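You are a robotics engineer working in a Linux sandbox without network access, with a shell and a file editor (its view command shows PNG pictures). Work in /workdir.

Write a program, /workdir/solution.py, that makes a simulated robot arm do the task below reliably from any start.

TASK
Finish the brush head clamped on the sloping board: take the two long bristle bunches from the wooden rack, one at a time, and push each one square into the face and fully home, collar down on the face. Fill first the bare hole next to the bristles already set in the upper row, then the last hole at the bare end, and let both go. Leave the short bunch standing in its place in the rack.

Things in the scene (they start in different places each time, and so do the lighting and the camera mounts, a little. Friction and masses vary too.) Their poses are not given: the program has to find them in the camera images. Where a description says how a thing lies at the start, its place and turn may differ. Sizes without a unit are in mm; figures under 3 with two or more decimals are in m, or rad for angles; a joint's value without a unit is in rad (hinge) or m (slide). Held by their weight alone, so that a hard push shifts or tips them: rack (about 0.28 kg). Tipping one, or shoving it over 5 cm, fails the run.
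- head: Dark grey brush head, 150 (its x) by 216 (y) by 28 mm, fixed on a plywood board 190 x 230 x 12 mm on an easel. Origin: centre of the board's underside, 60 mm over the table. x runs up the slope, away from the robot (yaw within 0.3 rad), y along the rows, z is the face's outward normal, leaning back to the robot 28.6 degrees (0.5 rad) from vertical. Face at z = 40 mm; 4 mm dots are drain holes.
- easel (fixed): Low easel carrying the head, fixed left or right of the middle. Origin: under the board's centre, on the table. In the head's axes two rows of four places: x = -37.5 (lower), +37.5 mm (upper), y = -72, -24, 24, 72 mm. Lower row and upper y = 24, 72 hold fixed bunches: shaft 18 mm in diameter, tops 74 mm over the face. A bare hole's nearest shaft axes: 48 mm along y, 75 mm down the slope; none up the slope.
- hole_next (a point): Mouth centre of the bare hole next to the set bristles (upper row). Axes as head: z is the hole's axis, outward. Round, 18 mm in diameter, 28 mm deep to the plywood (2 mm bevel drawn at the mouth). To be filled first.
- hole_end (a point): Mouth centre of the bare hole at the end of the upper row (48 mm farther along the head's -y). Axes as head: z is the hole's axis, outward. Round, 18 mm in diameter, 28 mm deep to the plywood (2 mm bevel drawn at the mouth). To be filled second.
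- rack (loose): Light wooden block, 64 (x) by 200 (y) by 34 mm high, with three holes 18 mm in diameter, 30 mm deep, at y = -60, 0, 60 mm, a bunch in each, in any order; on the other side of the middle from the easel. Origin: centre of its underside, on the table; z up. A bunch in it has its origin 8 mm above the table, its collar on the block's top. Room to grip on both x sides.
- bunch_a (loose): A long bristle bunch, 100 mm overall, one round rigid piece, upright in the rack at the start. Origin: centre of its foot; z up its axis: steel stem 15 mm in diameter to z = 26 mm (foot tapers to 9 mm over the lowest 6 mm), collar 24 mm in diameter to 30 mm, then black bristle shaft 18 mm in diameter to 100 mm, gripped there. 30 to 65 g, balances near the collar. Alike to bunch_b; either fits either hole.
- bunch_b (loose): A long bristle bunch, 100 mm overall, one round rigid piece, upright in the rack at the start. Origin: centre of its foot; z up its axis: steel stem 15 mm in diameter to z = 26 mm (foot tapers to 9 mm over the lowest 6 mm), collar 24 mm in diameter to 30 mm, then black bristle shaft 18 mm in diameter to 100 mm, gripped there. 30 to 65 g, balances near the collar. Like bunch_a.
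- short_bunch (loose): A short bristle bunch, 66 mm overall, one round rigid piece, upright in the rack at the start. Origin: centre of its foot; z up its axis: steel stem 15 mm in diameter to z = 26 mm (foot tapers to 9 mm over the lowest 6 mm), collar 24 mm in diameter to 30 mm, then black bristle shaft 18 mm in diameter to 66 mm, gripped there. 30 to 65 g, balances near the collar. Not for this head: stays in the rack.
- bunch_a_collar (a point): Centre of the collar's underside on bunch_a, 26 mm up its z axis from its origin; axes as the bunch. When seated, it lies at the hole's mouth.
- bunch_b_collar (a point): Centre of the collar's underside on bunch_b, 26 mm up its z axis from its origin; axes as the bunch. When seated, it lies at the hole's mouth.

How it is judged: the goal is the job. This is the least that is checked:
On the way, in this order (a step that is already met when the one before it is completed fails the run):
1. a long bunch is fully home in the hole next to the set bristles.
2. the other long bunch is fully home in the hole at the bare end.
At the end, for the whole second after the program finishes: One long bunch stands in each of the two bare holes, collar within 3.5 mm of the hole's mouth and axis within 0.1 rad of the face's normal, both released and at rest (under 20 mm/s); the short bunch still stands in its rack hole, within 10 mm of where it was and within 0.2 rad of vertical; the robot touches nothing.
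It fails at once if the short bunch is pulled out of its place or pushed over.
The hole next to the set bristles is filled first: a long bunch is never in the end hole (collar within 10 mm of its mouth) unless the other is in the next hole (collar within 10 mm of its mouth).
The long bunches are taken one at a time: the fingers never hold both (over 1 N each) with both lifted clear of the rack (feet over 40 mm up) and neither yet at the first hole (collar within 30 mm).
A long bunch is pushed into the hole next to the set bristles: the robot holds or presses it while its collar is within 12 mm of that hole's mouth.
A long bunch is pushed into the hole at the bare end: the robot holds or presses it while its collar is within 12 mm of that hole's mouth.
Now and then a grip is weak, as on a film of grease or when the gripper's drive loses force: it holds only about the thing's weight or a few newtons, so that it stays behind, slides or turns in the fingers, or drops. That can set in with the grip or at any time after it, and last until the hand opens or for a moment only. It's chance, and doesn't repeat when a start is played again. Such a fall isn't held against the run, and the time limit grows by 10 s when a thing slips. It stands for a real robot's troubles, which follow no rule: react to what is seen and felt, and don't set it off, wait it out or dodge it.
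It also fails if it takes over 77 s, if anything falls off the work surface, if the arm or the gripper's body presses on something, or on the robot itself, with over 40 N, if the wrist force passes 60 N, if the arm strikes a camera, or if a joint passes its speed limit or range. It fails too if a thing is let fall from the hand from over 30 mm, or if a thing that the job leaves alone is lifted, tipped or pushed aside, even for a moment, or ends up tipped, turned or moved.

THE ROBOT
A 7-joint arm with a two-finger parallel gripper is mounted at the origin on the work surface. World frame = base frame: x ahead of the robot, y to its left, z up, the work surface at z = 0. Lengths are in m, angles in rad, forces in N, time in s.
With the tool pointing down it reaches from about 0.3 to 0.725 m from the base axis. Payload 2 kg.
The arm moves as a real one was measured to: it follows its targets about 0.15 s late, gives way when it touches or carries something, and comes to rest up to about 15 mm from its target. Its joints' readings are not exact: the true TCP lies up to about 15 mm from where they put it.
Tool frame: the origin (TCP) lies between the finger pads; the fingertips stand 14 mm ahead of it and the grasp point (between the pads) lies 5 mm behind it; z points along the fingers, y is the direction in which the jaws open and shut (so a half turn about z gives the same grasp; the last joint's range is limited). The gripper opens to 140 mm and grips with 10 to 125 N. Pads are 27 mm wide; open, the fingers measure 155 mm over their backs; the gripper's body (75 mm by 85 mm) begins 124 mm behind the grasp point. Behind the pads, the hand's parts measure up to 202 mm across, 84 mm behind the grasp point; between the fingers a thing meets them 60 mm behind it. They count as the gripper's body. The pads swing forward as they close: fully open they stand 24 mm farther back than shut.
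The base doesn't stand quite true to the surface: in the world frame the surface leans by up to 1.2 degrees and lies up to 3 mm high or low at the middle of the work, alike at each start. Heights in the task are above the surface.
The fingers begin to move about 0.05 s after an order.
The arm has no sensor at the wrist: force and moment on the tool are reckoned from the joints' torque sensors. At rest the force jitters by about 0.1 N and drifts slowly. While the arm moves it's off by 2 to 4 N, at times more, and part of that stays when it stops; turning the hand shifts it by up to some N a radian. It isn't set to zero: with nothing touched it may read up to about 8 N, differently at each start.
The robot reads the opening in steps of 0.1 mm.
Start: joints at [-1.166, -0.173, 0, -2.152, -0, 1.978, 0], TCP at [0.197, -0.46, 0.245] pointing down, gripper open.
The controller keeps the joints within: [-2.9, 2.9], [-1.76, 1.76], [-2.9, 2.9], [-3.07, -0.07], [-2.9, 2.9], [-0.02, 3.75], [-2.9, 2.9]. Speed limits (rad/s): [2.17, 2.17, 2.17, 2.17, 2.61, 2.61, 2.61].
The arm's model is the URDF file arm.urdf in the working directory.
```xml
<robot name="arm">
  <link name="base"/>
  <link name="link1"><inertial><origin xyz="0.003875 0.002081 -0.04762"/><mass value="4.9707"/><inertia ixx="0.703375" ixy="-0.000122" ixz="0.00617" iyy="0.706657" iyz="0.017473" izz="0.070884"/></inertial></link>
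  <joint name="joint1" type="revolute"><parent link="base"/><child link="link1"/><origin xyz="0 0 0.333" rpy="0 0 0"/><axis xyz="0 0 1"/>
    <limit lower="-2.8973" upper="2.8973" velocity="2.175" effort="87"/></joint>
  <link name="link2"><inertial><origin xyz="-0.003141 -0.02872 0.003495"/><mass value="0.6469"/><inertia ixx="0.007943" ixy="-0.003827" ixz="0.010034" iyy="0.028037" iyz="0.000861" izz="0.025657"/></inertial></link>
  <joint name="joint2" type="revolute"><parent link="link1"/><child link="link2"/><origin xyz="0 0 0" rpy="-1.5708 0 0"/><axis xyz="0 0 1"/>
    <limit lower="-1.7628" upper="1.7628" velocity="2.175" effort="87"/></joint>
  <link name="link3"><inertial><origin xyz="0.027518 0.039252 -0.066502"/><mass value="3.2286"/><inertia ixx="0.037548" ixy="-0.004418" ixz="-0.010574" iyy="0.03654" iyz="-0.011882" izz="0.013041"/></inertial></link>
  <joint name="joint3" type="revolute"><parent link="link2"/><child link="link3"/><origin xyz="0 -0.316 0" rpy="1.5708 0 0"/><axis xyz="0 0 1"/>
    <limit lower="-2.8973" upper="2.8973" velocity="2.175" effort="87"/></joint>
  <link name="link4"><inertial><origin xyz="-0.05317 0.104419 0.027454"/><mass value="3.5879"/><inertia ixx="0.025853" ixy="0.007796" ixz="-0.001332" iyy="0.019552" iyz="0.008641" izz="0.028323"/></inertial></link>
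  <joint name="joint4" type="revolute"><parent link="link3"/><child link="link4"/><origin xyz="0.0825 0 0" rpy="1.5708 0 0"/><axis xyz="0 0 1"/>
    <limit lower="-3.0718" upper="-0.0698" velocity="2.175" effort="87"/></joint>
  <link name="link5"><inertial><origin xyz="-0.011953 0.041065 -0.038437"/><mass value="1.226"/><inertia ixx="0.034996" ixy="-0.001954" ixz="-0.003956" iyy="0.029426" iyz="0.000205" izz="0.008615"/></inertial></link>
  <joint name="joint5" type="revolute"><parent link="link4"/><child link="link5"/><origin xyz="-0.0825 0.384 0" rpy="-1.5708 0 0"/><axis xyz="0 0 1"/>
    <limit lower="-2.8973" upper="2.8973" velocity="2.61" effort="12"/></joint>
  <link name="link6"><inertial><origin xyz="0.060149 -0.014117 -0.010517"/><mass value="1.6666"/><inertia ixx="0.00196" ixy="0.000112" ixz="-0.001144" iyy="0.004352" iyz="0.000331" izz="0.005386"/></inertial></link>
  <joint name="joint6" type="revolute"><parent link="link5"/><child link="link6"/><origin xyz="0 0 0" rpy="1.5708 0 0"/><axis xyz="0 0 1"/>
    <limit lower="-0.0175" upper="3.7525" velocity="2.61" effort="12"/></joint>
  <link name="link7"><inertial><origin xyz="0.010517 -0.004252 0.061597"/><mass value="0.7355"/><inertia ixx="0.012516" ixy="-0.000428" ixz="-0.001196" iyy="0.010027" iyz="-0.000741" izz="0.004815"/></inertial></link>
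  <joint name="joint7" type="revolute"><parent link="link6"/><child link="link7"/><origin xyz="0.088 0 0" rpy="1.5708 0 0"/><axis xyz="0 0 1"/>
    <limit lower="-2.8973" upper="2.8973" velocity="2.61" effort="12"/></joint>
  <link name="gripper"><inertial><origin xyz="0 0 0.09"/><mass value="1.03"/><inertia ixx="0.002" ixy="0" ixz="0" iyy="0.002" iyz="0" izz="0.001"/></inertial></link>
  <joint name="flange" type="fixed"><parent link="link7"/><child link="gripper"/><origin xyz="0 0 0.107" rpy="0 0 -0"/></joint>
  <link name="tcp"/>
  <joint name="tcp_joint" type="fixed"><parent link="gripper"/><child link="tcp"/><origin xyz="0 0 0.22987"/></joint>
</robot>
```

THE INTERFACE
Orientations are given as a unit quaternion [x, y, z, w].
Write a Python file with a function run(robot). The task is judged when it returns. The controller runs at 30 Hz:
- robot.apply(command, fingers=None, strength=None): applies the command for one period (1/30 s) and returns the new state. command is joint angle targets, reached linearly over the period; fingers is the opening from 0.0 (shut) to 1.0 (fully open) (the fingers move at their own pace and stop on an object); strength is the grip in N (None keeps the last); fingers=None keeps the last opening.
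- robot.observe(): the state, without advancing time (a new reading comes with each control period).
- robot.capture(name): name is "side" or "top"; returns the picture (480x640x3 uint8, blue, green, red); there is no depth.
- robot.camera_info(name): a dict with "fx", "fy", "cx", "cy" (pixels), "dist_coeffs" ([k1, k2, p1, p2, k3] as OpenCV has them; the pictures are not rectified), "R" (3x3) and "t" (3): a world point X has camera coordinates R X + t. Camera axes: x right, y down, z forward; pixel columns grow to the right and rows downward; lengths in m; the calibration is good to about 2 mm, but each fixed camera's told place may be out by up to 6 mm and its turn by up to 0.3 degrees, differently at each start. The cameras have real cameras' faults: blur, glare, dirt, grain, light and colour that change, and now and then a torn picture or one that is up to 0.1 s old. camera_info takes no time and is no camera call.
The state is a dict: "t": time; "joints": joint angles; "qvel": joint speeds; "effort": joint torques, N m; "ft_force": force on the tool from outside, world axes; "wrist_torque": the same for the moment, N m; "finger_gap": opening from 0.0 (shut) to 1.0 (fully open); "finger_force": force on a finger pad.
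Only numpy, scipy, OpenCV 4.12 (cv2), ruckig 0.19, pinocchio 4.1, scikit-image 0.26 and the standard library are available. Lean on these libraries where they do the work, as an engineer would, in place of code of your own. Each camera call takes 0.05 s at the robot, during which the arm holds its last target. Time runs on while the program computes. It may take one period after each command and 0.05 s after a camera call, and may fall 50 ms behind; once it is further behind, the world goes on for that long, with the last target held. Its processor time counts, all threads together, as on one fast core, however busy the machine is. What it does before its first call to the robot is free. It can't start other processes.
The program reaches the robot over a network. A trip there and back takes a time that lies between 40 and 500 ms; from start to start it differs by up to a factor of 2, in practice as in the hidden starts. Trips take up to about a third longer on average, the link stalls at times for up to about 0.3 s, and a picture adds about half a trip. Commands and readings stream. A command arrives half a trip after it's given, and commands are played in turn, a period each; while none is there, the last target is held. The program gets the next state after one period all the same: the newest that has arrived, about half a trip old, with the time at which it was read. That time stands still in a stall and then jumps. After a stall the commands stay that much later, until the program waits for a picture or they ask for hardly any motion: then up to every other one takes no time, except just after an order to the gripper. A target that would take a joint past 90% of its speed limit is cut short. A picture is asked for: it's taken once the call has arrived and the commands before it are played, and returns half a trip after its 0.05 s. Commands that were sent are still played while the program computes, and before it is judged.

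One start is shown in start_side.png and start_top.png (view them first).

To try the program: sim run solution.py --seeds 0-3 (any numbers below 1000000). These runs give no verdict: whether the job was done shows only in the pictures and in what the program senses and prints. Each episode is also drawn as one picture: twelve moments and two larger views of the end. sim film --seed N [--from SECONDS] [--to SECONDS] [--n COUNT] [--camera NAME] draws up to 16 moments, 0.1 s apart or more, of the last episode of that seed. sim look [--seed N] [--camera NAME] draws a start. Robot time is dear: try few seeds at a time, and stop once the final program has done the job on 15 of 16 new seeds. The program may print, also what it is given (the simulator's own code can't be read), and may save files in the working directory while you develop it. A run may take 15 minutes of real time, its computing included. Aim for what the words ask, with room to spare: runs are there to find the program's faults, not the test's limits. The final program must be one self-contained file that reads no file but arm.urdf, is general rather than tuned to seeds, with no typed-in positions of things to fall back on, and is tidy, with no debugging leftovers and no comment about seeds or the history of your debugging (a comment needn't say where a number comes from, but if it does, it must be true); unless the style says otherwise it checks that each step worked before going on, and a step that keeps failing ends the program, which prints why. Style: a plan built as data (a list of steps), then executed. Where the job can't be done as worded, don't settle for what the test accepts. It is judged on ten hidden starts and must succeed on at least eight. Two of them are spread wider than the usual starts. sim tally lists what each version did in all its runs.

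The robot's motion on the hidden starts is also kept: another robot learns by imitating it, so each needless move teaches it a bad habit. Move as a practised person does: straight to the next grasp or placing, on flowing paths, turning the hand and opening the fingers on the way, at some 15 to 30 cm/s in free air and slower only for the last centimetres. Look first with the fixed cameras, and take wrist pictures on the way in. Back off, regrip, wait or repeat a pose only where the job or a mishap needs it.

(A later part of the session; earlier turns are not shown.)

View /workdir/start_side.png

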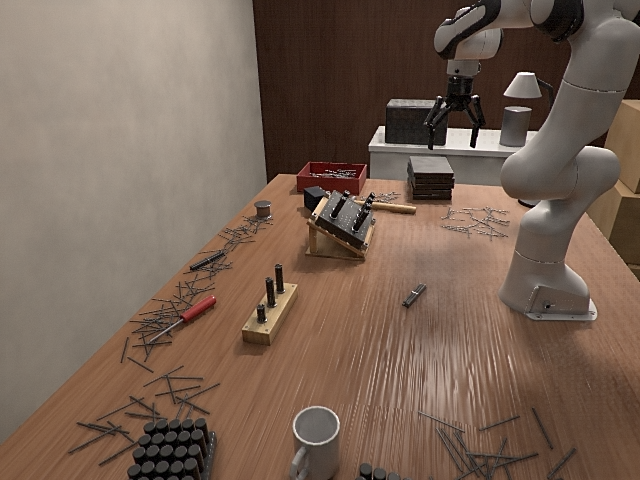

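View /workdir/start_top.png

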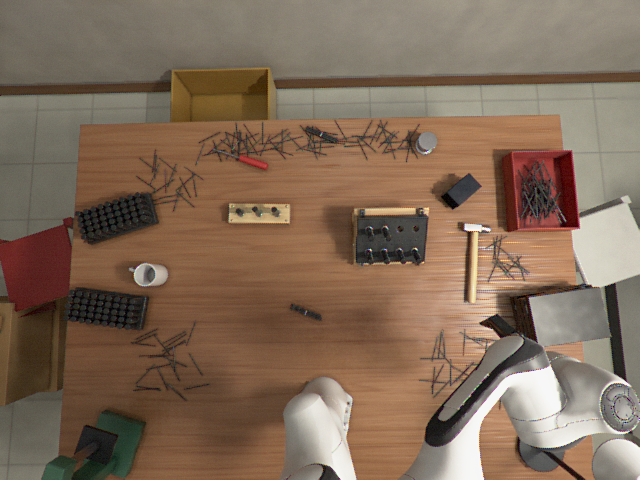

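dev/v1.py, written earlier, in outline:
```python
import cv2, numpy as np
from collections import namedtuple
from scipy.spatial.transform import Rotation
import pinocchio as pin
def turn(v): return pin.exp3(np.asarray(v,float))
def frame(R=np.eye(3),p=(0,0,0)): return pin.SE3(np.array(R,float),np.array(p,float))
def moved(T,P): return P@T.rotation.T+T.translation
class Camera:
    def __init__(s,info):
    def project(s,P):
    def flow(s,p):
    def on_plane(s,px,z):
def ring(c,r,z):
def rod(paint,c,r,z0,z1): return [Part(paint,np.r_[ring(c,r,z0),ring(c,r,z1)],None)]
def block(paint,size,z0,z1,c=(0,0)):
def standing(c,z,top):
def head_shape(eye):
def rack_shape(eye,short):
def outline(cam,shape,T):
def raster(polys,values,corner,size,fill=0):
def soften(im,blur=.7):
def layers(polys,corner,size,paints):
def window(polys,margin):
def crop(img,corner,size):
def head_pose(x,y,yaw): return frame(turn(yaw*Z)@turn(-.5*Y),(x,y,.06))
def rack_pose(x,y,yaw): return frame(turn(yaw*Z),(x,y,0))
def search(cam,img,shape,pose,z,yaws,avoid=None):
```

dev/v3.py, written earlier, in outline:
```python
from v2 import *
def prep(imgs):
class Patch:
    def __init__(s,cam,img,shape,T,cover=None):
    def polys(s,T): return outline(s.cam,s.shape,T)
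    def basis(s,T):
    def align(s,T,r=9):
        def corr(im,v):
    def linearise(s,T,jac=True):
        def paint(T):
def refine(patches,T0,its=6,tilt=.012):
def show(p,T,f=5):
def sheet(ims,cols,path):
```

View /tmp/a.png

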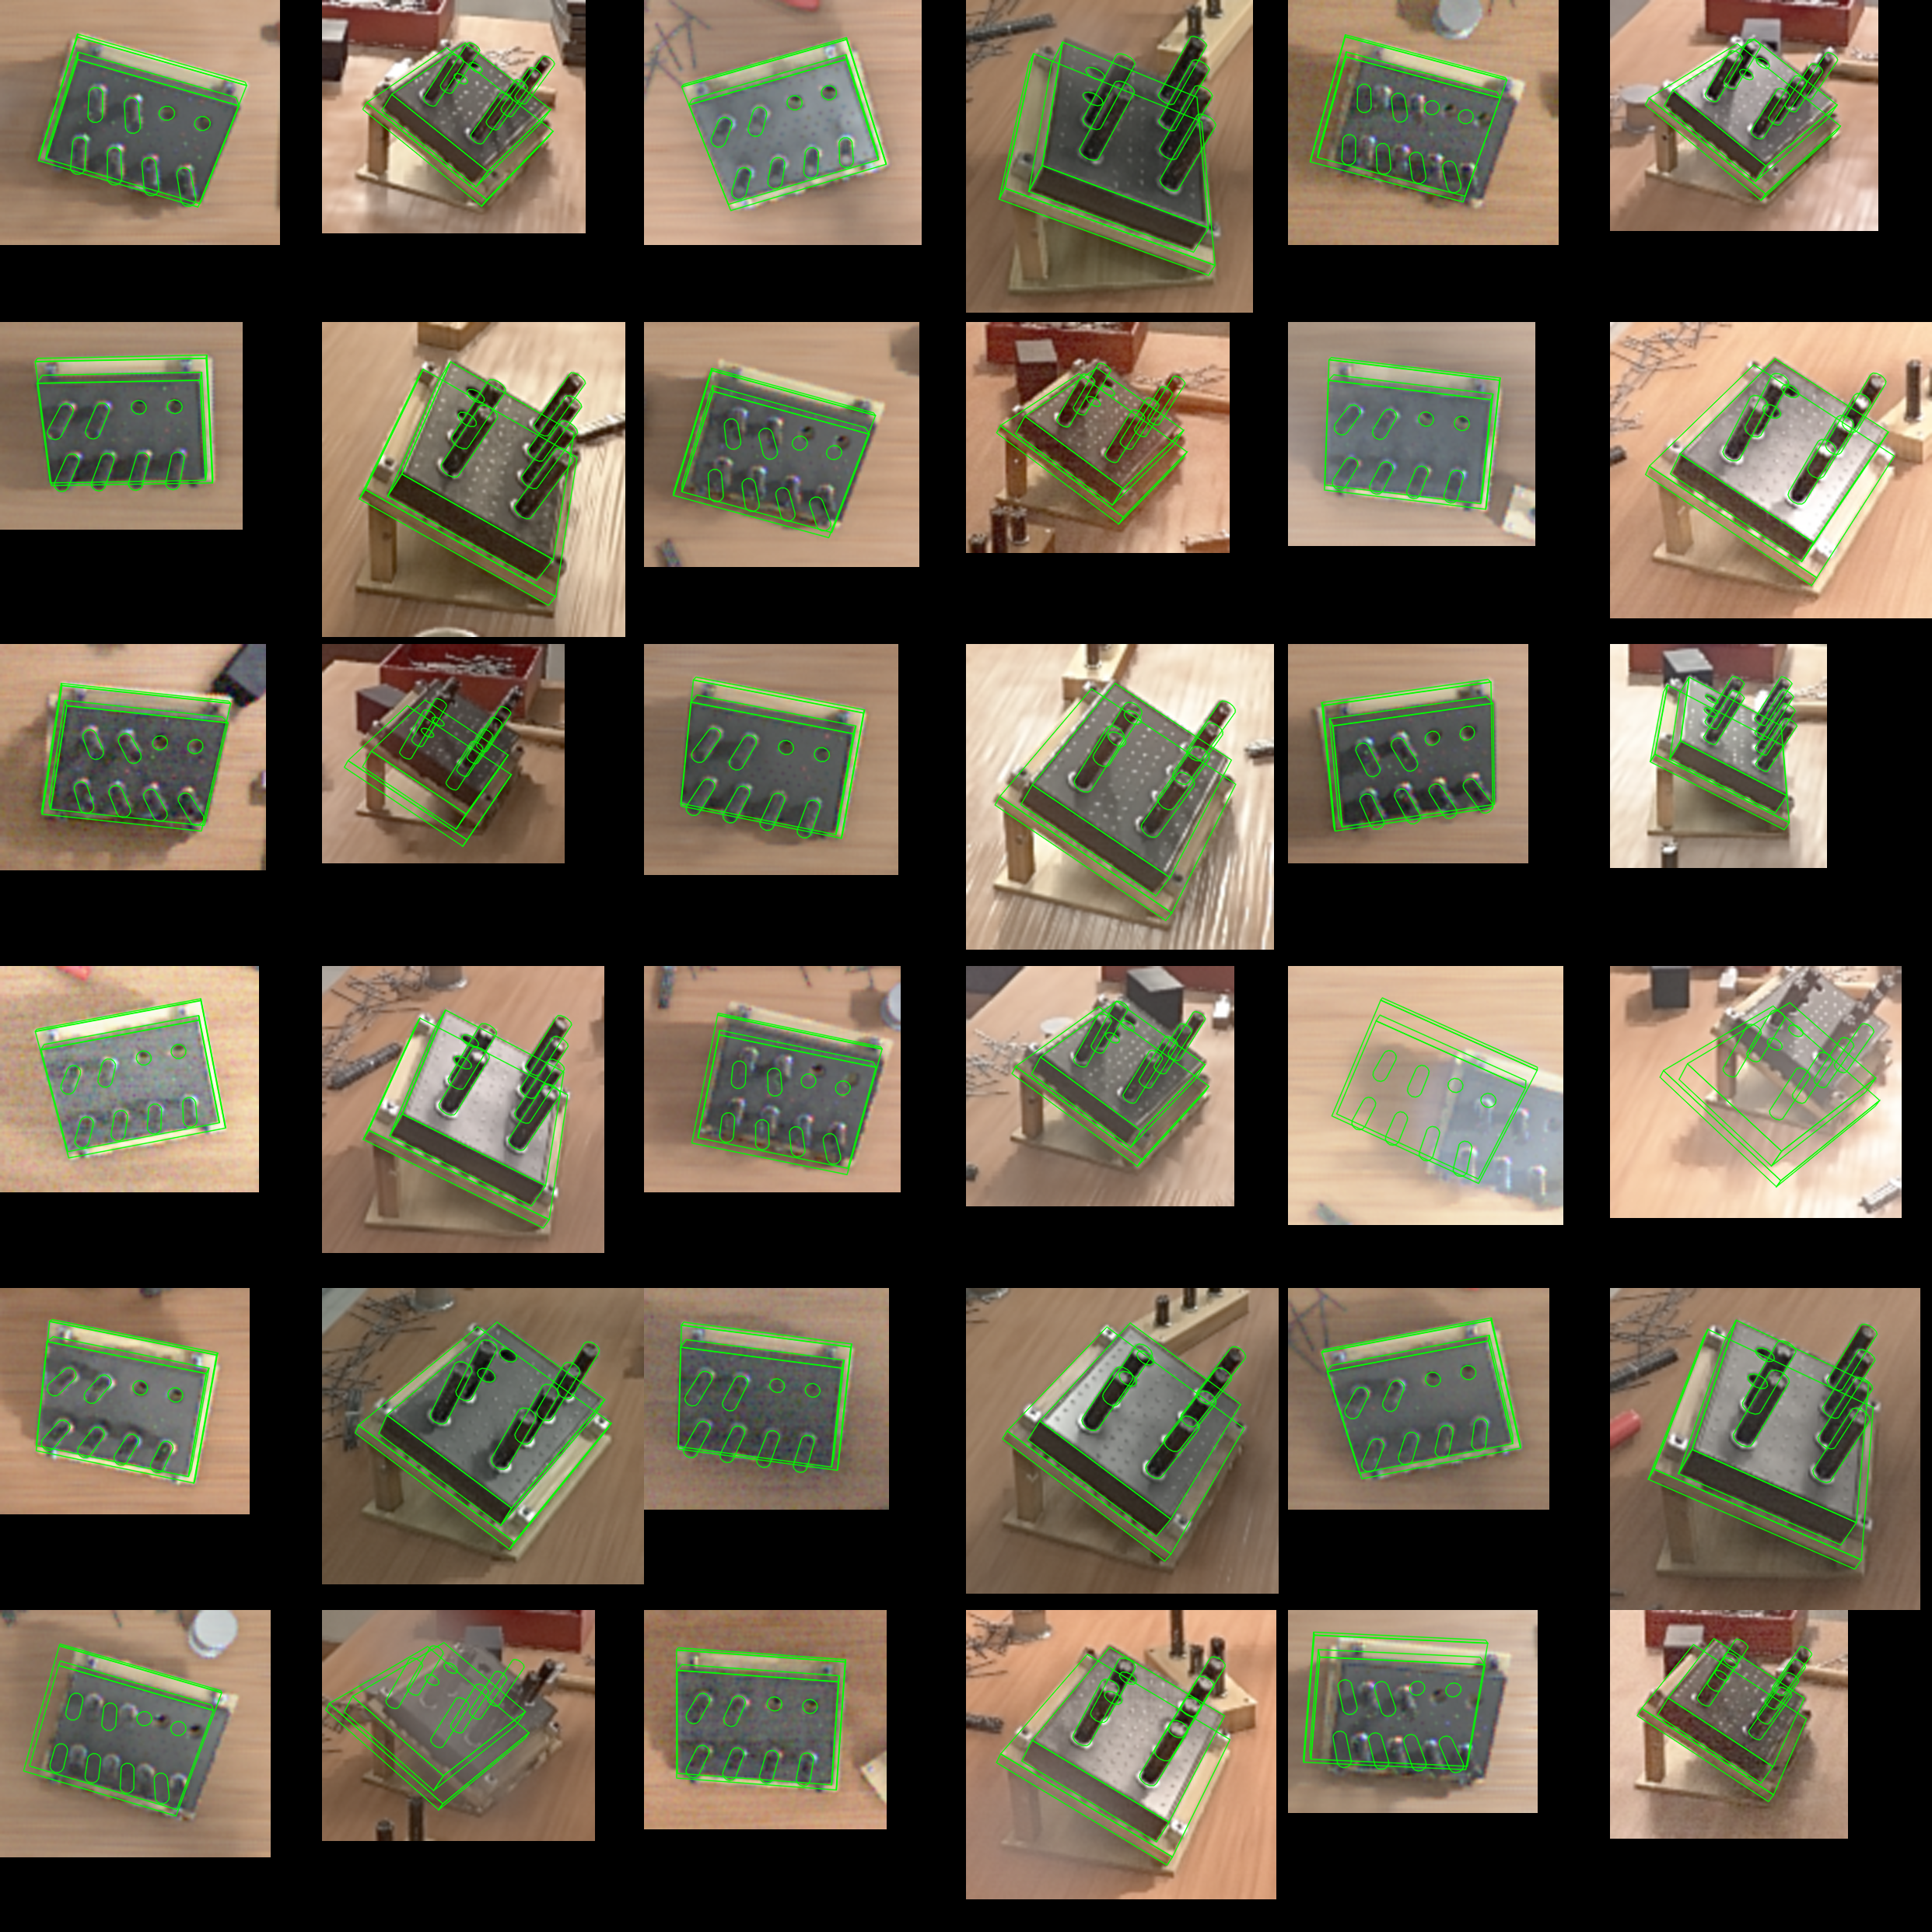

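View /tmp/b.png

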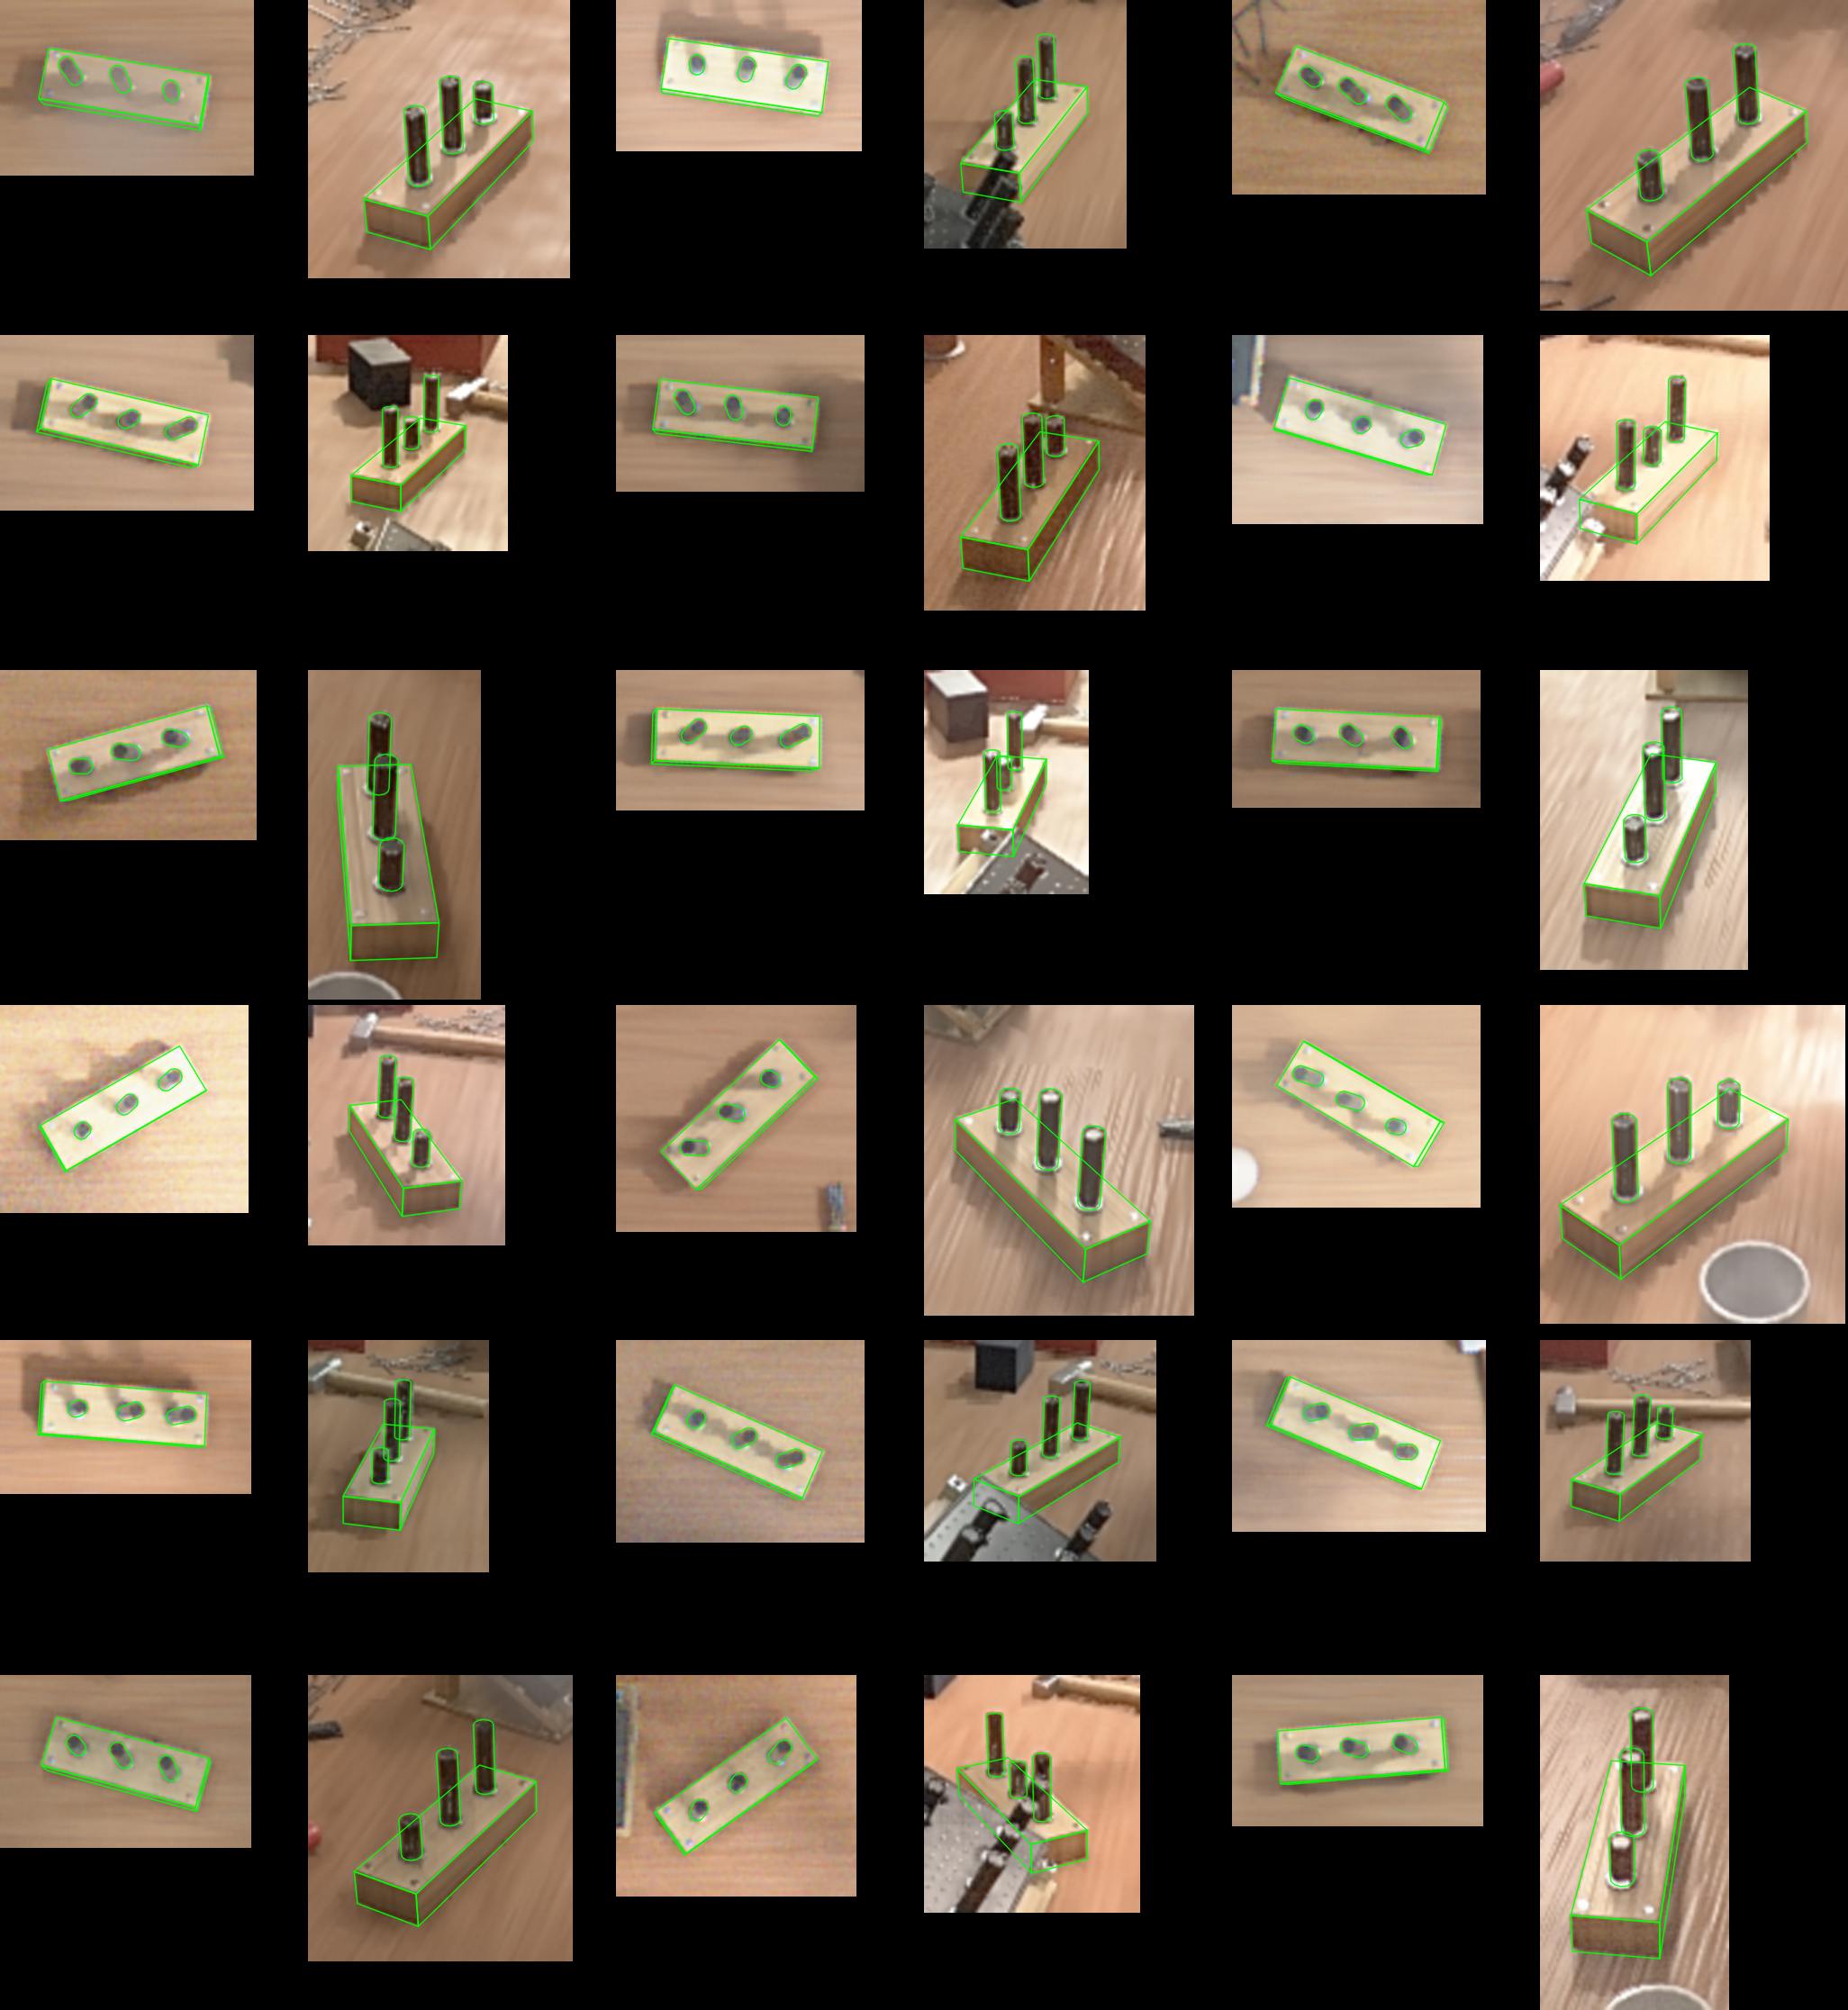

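```bash
cd /workdir/dev; cat > v4.py <<'E'
from v1 import *
from v3 import sheet,window,crop
def channels(img):
    """brightness and warmth"""
    img=img.astype(np.float32)
    b,g,r=cv2.split(cv2.GaussianBlur(img,(5,5),.9))
    return np.dstack([cv2.GaussianBlur(img@np.float32([.25,.5,.25]),(3,3),.5),200*(r-b)/(r+g+b+30)])
def crop(img,corner,size):
    return cv2.warpAffine(img,np.float32([[1,0,-corner[0]],[0,1,-corner[1]]]),tuple(int(v) for v in size),flags=cv2.INTER_NEAREST,borderMode=cv2.BORDER_REPLICATE)
def search(cam,chan,shape,pose,yaws,ys,tone,bg):
    found=[]
    for y in ys:
        lo=cam.project([.82,y+.2,pose(0,0,0).translation[2]]); hi=cam.project([.28,y-.2,0])
        for yaw in yaws:
            T=pose(.55,y,yaw); polys=outline(cam,shape,T); corner,size=window(polys,5)
            tpl=soften(raster(polys,{p:int(255*tone[p[:4]]) for p,_ in polys},corner,size,bg),1.)
            body=(soften(raster(polys,{p:255 for p,_ in polys},corner,size))>.1).astype(np.uint8)
            mask=cv2.dilate(body,np.ones((9,9),np.uint8)).astype(np.float32)
            org=cam.project(T.translation)-corner
            a=np.maximum(np.rint(lo-org).astype(int),0); b=np.rint(hi-org).astype(int)+size
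            sc=cv2.matchTemplate(np.ascontiguousarray(chan[a[1]:b[1],a[0]:b[0]]),tpl,cv2.TM_CCOEFF_NORMED,mask=mask)
            _,best,_,at=cv2.minMaxLoc(np.nan_to_num(sc))
            p=cam.on_plane(a+at+org,T.translation[2])
            found.append((best,p[0],p[1],yaw))
    return sorted(found,reverse=True)
WARM={'boar':.9,'head':0,'hole':.2,'coll':0,'shaf':0,'crow':0}
class Patch:
    def __init__(s,cam,img,shape,T,cover=None):
        s.cam,s.img,s.shape,s.cover=cam,img,shape,cover
        s.shift=np.zeros(2)
        s.corner,s.size=window(outline(cam,shape,T),16)
        s.pix=crop(img,s.corner,s.size)
        s.free=np.ones(s.pix.shape[:2],bool)
        if cover: s.free=soften(raster(cover,{p:255 for p,_ in cover},s.corner,s.size),1.2)<.05
    def polys(s,T): return outline(s.cam,s.shape,T)
    def basis(s,T):
        polys=s.polys(T); s.paints=sorted({p for p,_ in polys})
        A=layers(polys,s.corner-s.shift,s.size,s.paints)
        m=(cv2.dilate((A[...,0]<.5).astype(np.uint8),np.ones((5,5),np.uint8))>0)&s.free
        return polys,A,m
    def align(s,T,r=11):
        _,A,m=s.basis(T); A,m=A[r:-r,r:-r],m[r:-r,r:-r]
        U,sv,_=np.linalg.svd(A[m],full_matrices=False)
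        def corr(im,v):
            t=np.zeros(m.shape,np.float32); t[m]=v
            return cv2.matchTemplate(im,t,cv2.TM_CCORR)
        sc=0
        for g in cv2.split(s.pix):
            g=g-g.mean()
            tot=corr(g*g,1); ex=sum(corr(g,u)**2 for u in U.T[sv>1.])
            sc+=np.log((tot-ex)/(tot-corr(g,1)**2/m.sum()))
        s.shift+=np.array(cv2.minMaxLoc(sc)[2])-r
    def linearise(s,T):
        polys,A,m=s.basis(T)
        a=A[m]; y=s.pix[m]; w=np.ones(len(y)); ridge=1e-2*np.eye(a.shape[1])
        for _ in range(3):
            P=np.linalg.solve((a.T*w)@a+ridge,a.T*w)
            c=P@(y-y.mean(0))+y.mean(0)
            r=y-a@c; sig=1.5*np.median(abs(r),0)+1; w=1/(1+((r/sig)**2).sum(1)/9)
        s.pred=A@c; s.m=m; s.res=r; s.sig=sig; s.fit=1-np.mean(r**2,0)/y.var(0)
        code={p:k+1 for k,p in enumerate(s.paints)}
        lut=np.zeros((256,1,2),np.uint8); lut[:len(c),0]=np.clip(np.rint(c+[0,60]),0,255)
        def paint(T):
            lab=raster([q for q in s.polys(T) if q[0] in code],code,s.corner-s.shift,s.size)
            return 255*soften(cv2.LUT(cv2.merge([lab,lab]),lut))[m]
        gy,gx=np.gradient(s.pred,axis=(0,1)); Js=-np.dstack([gx[m],gy[m]])
        Jr=[(paint(frame(turn(.015*e)@T.rotation,T.translation))-paint(frame(turn(-.015*e)@T.rotation,T.translation)))/.03 for e in(X,Y,Z)]
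        J=np.dstack([Js@s.cam.flow(T.translation),*Jr,Js])
        J=J.reshape(len(y),-1); J=(J-a@(P@J)).reshape(-1,8)
        w=(w[:,None]/sig**2/[6,12]).ravel()
        return (J.T*w)@J,(J.T*w)@r.ravel()
def refine(patches,T0,its=6,tilt=.012):
    prior=1/np.array([.1,.1,.004,tilt,tilt,1,1.7,1.7,2,2])**2
    x=np.zeros(10); T=T0
    for p in patches: p.align(T)
    for it in range(its):
        x[6:]=np.r_[patches[0].shift,patches[1].shift]
        H=np.diag(prior); g=-prior*x
        for k,p in enumerate(patches):
            h,b=p.linearise(T); i=np.r_[0:6,6+2*k,7+2*k]
            H[np.ix_(i,i)]+=h; g[i]+=b
        d=np.linalg.solve(H,g); x+=d
        T=frame(turn(x[3:6])@T0.rotation,T0.translation+x[:3])
        for k,p in enumerate(patches): p.shift=x[6+2*k:8+2*k].copy()
        if it==1:
            for p in patches: p.align(T,6)
    return T,x,np.sqrt(np.diag(np.linalg.inv(H))),d
def show(p,T,raw,f=5):
    im=cv2.resize((255*(crop(raw,p.corner,p.size)/255)**.7).astype(np.uint8),None,fx=f,fy=f,interpolation=cv2.INTER_CUBIC)
    for n,px in p.polys(T):
        if n in('collar','crown') or n.startswith('board'): continue
        cv2.polylines(im,[cv2.convexHull(np.rint(((px+p.shift-p.corner+.5)*f-.5)*16).astype(np.int32))],True,(0,255,0),1,cv2.LINE_AA,4)
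    return im[8*f:-8*f,8*f:-8*f]
def survey(cams,imgs):
    hs=search(cams[0],imgs[0][...,1],head_shape,head_pose,np.arange(-.5,.51,.1),(-.2,.2),WARM,200);h=hs[0]
    r=search(cams[0],np.log(imgs[0][...,0]+20),lambda e:rack_shape(e,None),rack_pose,np.arange(-1.5,1.6,.125),(-np.sign(h[2])*.19,),TONE,128)[0]
    T=head_pose(*h[1:]); hp=[Patch(c,i,head_shape,T) for c,i in zip(cams,imgs)]
    H,xh,sh,dh=refine(hp,T)
    T=rack_pose(*r[1:])
    cover=[None,[(n,q+hp[1].shift) for n,q in hp[1].polys(H)] if h[2]>0 else None]
    rp=[Patch(c,i,lambda e:rack_shape(e,None),T,cv) for c,i,cv in zip(cams,imgs,cover)]
    T1,*_=refine(rp,T,3)
    cost=np.zeros((2,3))
    for j,p in enumerate(rp):
        p.shape=lambda e:rack_shape(e,None); _,A,m=p.basis(T1); y=p.pix[m][:,0]
        for k in range(3):
            p.shape=lambda e,k=k:rack_shape(e,k); a=p.basis(T1)[1][m]
            res=y-a@np.linalg.lstsq(a,y,rcond=1e-3)[0]; cost[j,k]=len(y)*np.log(np.mean(res**2))/2
    cost-=cost.min(1,keepdims=True); short=int(cost.sum(0).argmin())
    for p in rp: p.shape=lambda e:rack_shape(e,short)
    R,xr,sr,dr=refine(rp,frame(turn(np.arctan2(T1.rotation[1,0],T1.rotation[0,0])*Z),[*T1.translation[:2],0]),4)
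    return H,hp,xh,R,rp,xr,short,cost,h,dh
if __name__=='__main__':
    import pickle,time
    np.set_printoptions(precision=1,suppress=True,linewidth=220)
    a=[];b=[];out=[]
    for s in range(18):
        d=pickle.load(open(f'../data/start{s}.pkl','rb'))
        cams=[Camera(d['info'][n]) for n in('top','side')]; raw=[np.mean(d['img'][n],0,dtype=np.float32) for n in('top','side')]
        t=time.time(); imgs=[channels(i) for i in raw]
        H,hp,xh,R,rp,xr,short,cost,h,dh=survey(cams,imgs)
        print(s,'H %.2f'%h[0],H.translation*1e3,xh[3:6]*1e3,xh[6:],'R',R.translation*1e3,xr[3:6]*1e3,xr[6:],short,np.r_[[p.fit for p in hp+rp]].ravel()*10,round(time.time()-t,2))
        a+=[show(p,H,i,3) for p,i in zip(hp,raw)]; b+=[show(p,R,i,3) for p,i in zip(rp,raw)]
        out.append(np.r_[H.translation-[0,0,.06],xh[3:5],R.translation,xr[3:5]])
    sheet(a,6,'/tmp/a.png'); sheet(b,6,'/tmp/b.png')
    o=np.array(out); print(o.mean(0)*1e3,o.std(0)*1e3)
    P=np.r_[o[:,:3],o[:,5:8]]; print(np.linalg.lstsq(np.c_[np.ones(36),P[:,0]-.5,P[:,1]],P[:,2],rcond=None)[0]*1e3)
E
OMP_NUM_THREADS=1 python3 v4.py
```

View /tmp/a.png

```text
0 H 0.88 [ 440.1 -220.1   58. ] [-2.8 -9.5 11.8] [ 0.4 -1.2  1.3  2. ] R [631.8 129.   -1.9] [5.7 2.1 7.9] [ 0.4 -1.3  1.2  1.6] 0 [7.  8.2 4.6 6.8 5.4 4.2 6.5 7.2] 2.38
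1 H 0.89 [572.2 276.4  60.4] [  0.8 -10.1 -34. ] [-0.   0.4 -0.3 -0.3] R [549.7 -67.    0.8] [-13.7   4.9  -4.6] [-0.2  0.5 -0.5 -0.8] 2 [5.9 8.4 6.2 8.4 8.4 7.4 8.4 6.4] 2.46
2 H 0.85 [ 607.5 -185.7   59.5] [-20.2 -32.5  57.8] [ 0.2  0.4 -0.6  0.4] R [623.3 297.2  -1.8] [-15.4 -25.5   1. ] [ 0.8  0.1 -0.2  1.1] 2 [6.1 7.5 4.3 7.1 7.  7.7 7.5 8.3] 2.1
3 H 0.87 [444.8 208.7  57.9] [  0.9  -2.8 -55.6] [ 0.7 -0.4  0.2  1.3] R [ 558.  -273.6    0.7] [-2.1 -4.3  1.8] [-0.2 -0.   0.1 -0.7] 1 [8.1 7.5 5.3 7.3 7.1 5.8 6.7 7.5] 2.1
4 H 0.89 [ 522.7 -221.4   59.2] [-17.1 -41.9  49.6] [ 0.3  0.8 -1.2  0.6] R [577.   71.1  -1.7] [  4.4 -19.3   0.7] [ 0.8  0.7 -0.8  1.2] 0 [6.1 8.1 3.1 5.7 6.6 6.7 7.4 7.7] 2.31
5 H 0.91 [572.  155.8  58.9] [ 11.1   5.  -33. ] [ 0.3 -0.2  0.1  0.8] R [440.5 -72.6  -1. ] [  2.6 -11.2   3.2] [ 0.4  0.4 -0.6  0.8] 1 [7.8 8.5 5.7 7.9 6.5 7.2 8.4 7.2] 2.4
6 H 0.80 [ 595.  -305.    60.4] [ -3.1 -35.2  29. ] [-0.1  0.   0.  -0.4] R [439.4 248.3  -1.9] [-18.6 -21.5   0.4] [ 0.9  0.5 -0.6  1.1] 2 [6.6 6.6 2.3 7.1 6.7 7.8 7.4 7.7] 2.01
7 H 0.90 [446.4 143.   57.7] [-6.8 -8.2 33.5] [ 0.9  0.4 -0.5  1.5] R [ 547.4 -256.6   -0.2] [-11.7 -16.8  -3.3] [ 0.1  0.6 -0.8  0.1] 1 [8.2 8.3 4.9 6.9 7.4 5.1 7.2 6.6] 2.21
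8 H 0.86 [ 540.8 -205.6   61.1] [ -7.6 -26.3 -22.9] [-0.4 -0.1  0.2 -1. ] R [533.4 177.    0.6] [-11.9 -16.6  -3.2] [-0.3 -0.6  0.6 -0.3] 2 [6.4 7.5 4.5 7.2 7.1 6.9 7.3 7.9] 2.42
9 H 0.83 [606.7 169.3  56.5] [ -3.8  -0.  -35.4] [ 1.  -1.2  0.8  2.6] R [ 471.9 -142.4   -2.6] [-19.6   0.5  -0.6] [ 0.9 -0.3 -0.   2.4] 2 [7.7 7.6 6.8 8.6 7.1 6.7 6.9 7.1] 2.08
10 H 0.90 [ 628.1 -135.5   58.9] [-28.8 -12.7 -17. ] [ 0.4  0.1 -0.2  0.9] R [447.3 219.5  -2.7] [-14.2 -12.9   3.2] [ 1.2  0.  -0.3  1.7] 0 [5.9 8.2 3.7 7.5 7.7 8.5 6.3 8. ] 2.07
11 H 0.85 [ 425.7 -229.7   60.3] [  9.2 -15.1  32.6] [ 0.1  1.8 -2.4 -0.4] R [465.7 278.9  -0.6] [ -1.6 -15.8   2.6] [ 0.6  2.4 -2.2  0.1] 0 [5.7 7.3 4.5 7.6 6.8 6.7 5.7 6.2] 1.82
12 H 0.87 [603.3 160.4  59.6] [-3.2 -2.7  7. ] [ 0.3  0.5 -0.6  0.2] R [ 433.7 -206.     0.5] [-9.   6.9  0.6] [-0.1  0.9 -1.2 -0.5] 2 [7.6 8.1 5.9 8.5 7.  7.4 8.  7.8] 1.7
13 H 0.87 [504.4 155.4  59.7] [ -4.5 -16.   59.8] [-0.1 -1.   1.   0.3] R [ 517.6 -206.7    0.2] [ -9.2 -17.6  -0.8] [-0.2 -0.9  1.1 -0. ] 2 [7.9 7.3 4.2 8.7 7.5 5.6 8.5 7.3] 1.66
14 H 0.88 [590.2 270.1  60.2] [ 1.8 -8.7 15.6] [ 0.1  0.8 -0.7 -0.2] R [ 435.1 -263.     0.4] [ -3.7 -14.5   1.3] [-0.1  0.7 -0.9 -0.4] 0 [7.6 8.1 6.2 8.6 7.2 7.  7.7 7.9] 2.4
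15 H 0.90 [ 614.4 -176.    59.4] [-58.2 -59.7  19.1] [ 0.2  0.2 -0.3  0.5] R [602.3 174.6  -1.1] [-5.8 -8.6 -0.2] [ 0.4 -0.4  0.3  0.9] 2 [6.3 8.3 2.3 6.4 8.4 8.2 8.7 7.8] 2.34
16 H 0.89 [562.3 103.1  60. ] [5.1 2.7 8.6] [ 0.2  1.1 -1.2 -0.1] R [ 521.9 -138.3    0.3] [-17.9  -7.1  -1. ] [ 0.1  1.5 -1.9 -0.5] 1 [7.  8.3 5.4 7.1 6.3 7.5 7.9 6. ] 2.31
17 H 0.86 [ 551.3 -214.5   62.1] [ -8.6 -41.4  25.2] [-0.5  0.6 -0.7 -2. ] R [475.2 264.3   1.1] [  0.4 -10.7  -3.2] [-0.3  1.1 -0.9 -0.7] 2 [6.6 7.4 2.8 6.1 7.2 7.1 6.5 6.5] 2.3
[546.  -14.   -0.6  -7.6 -17.5 515.1  13.   -0.6  -7.9 -10.5] [ 65.1 202.6   1.3  15.6  17.5  65.  206.9   1.2   7.9   9.1]
[-0.6  1.5 -2.2]
```

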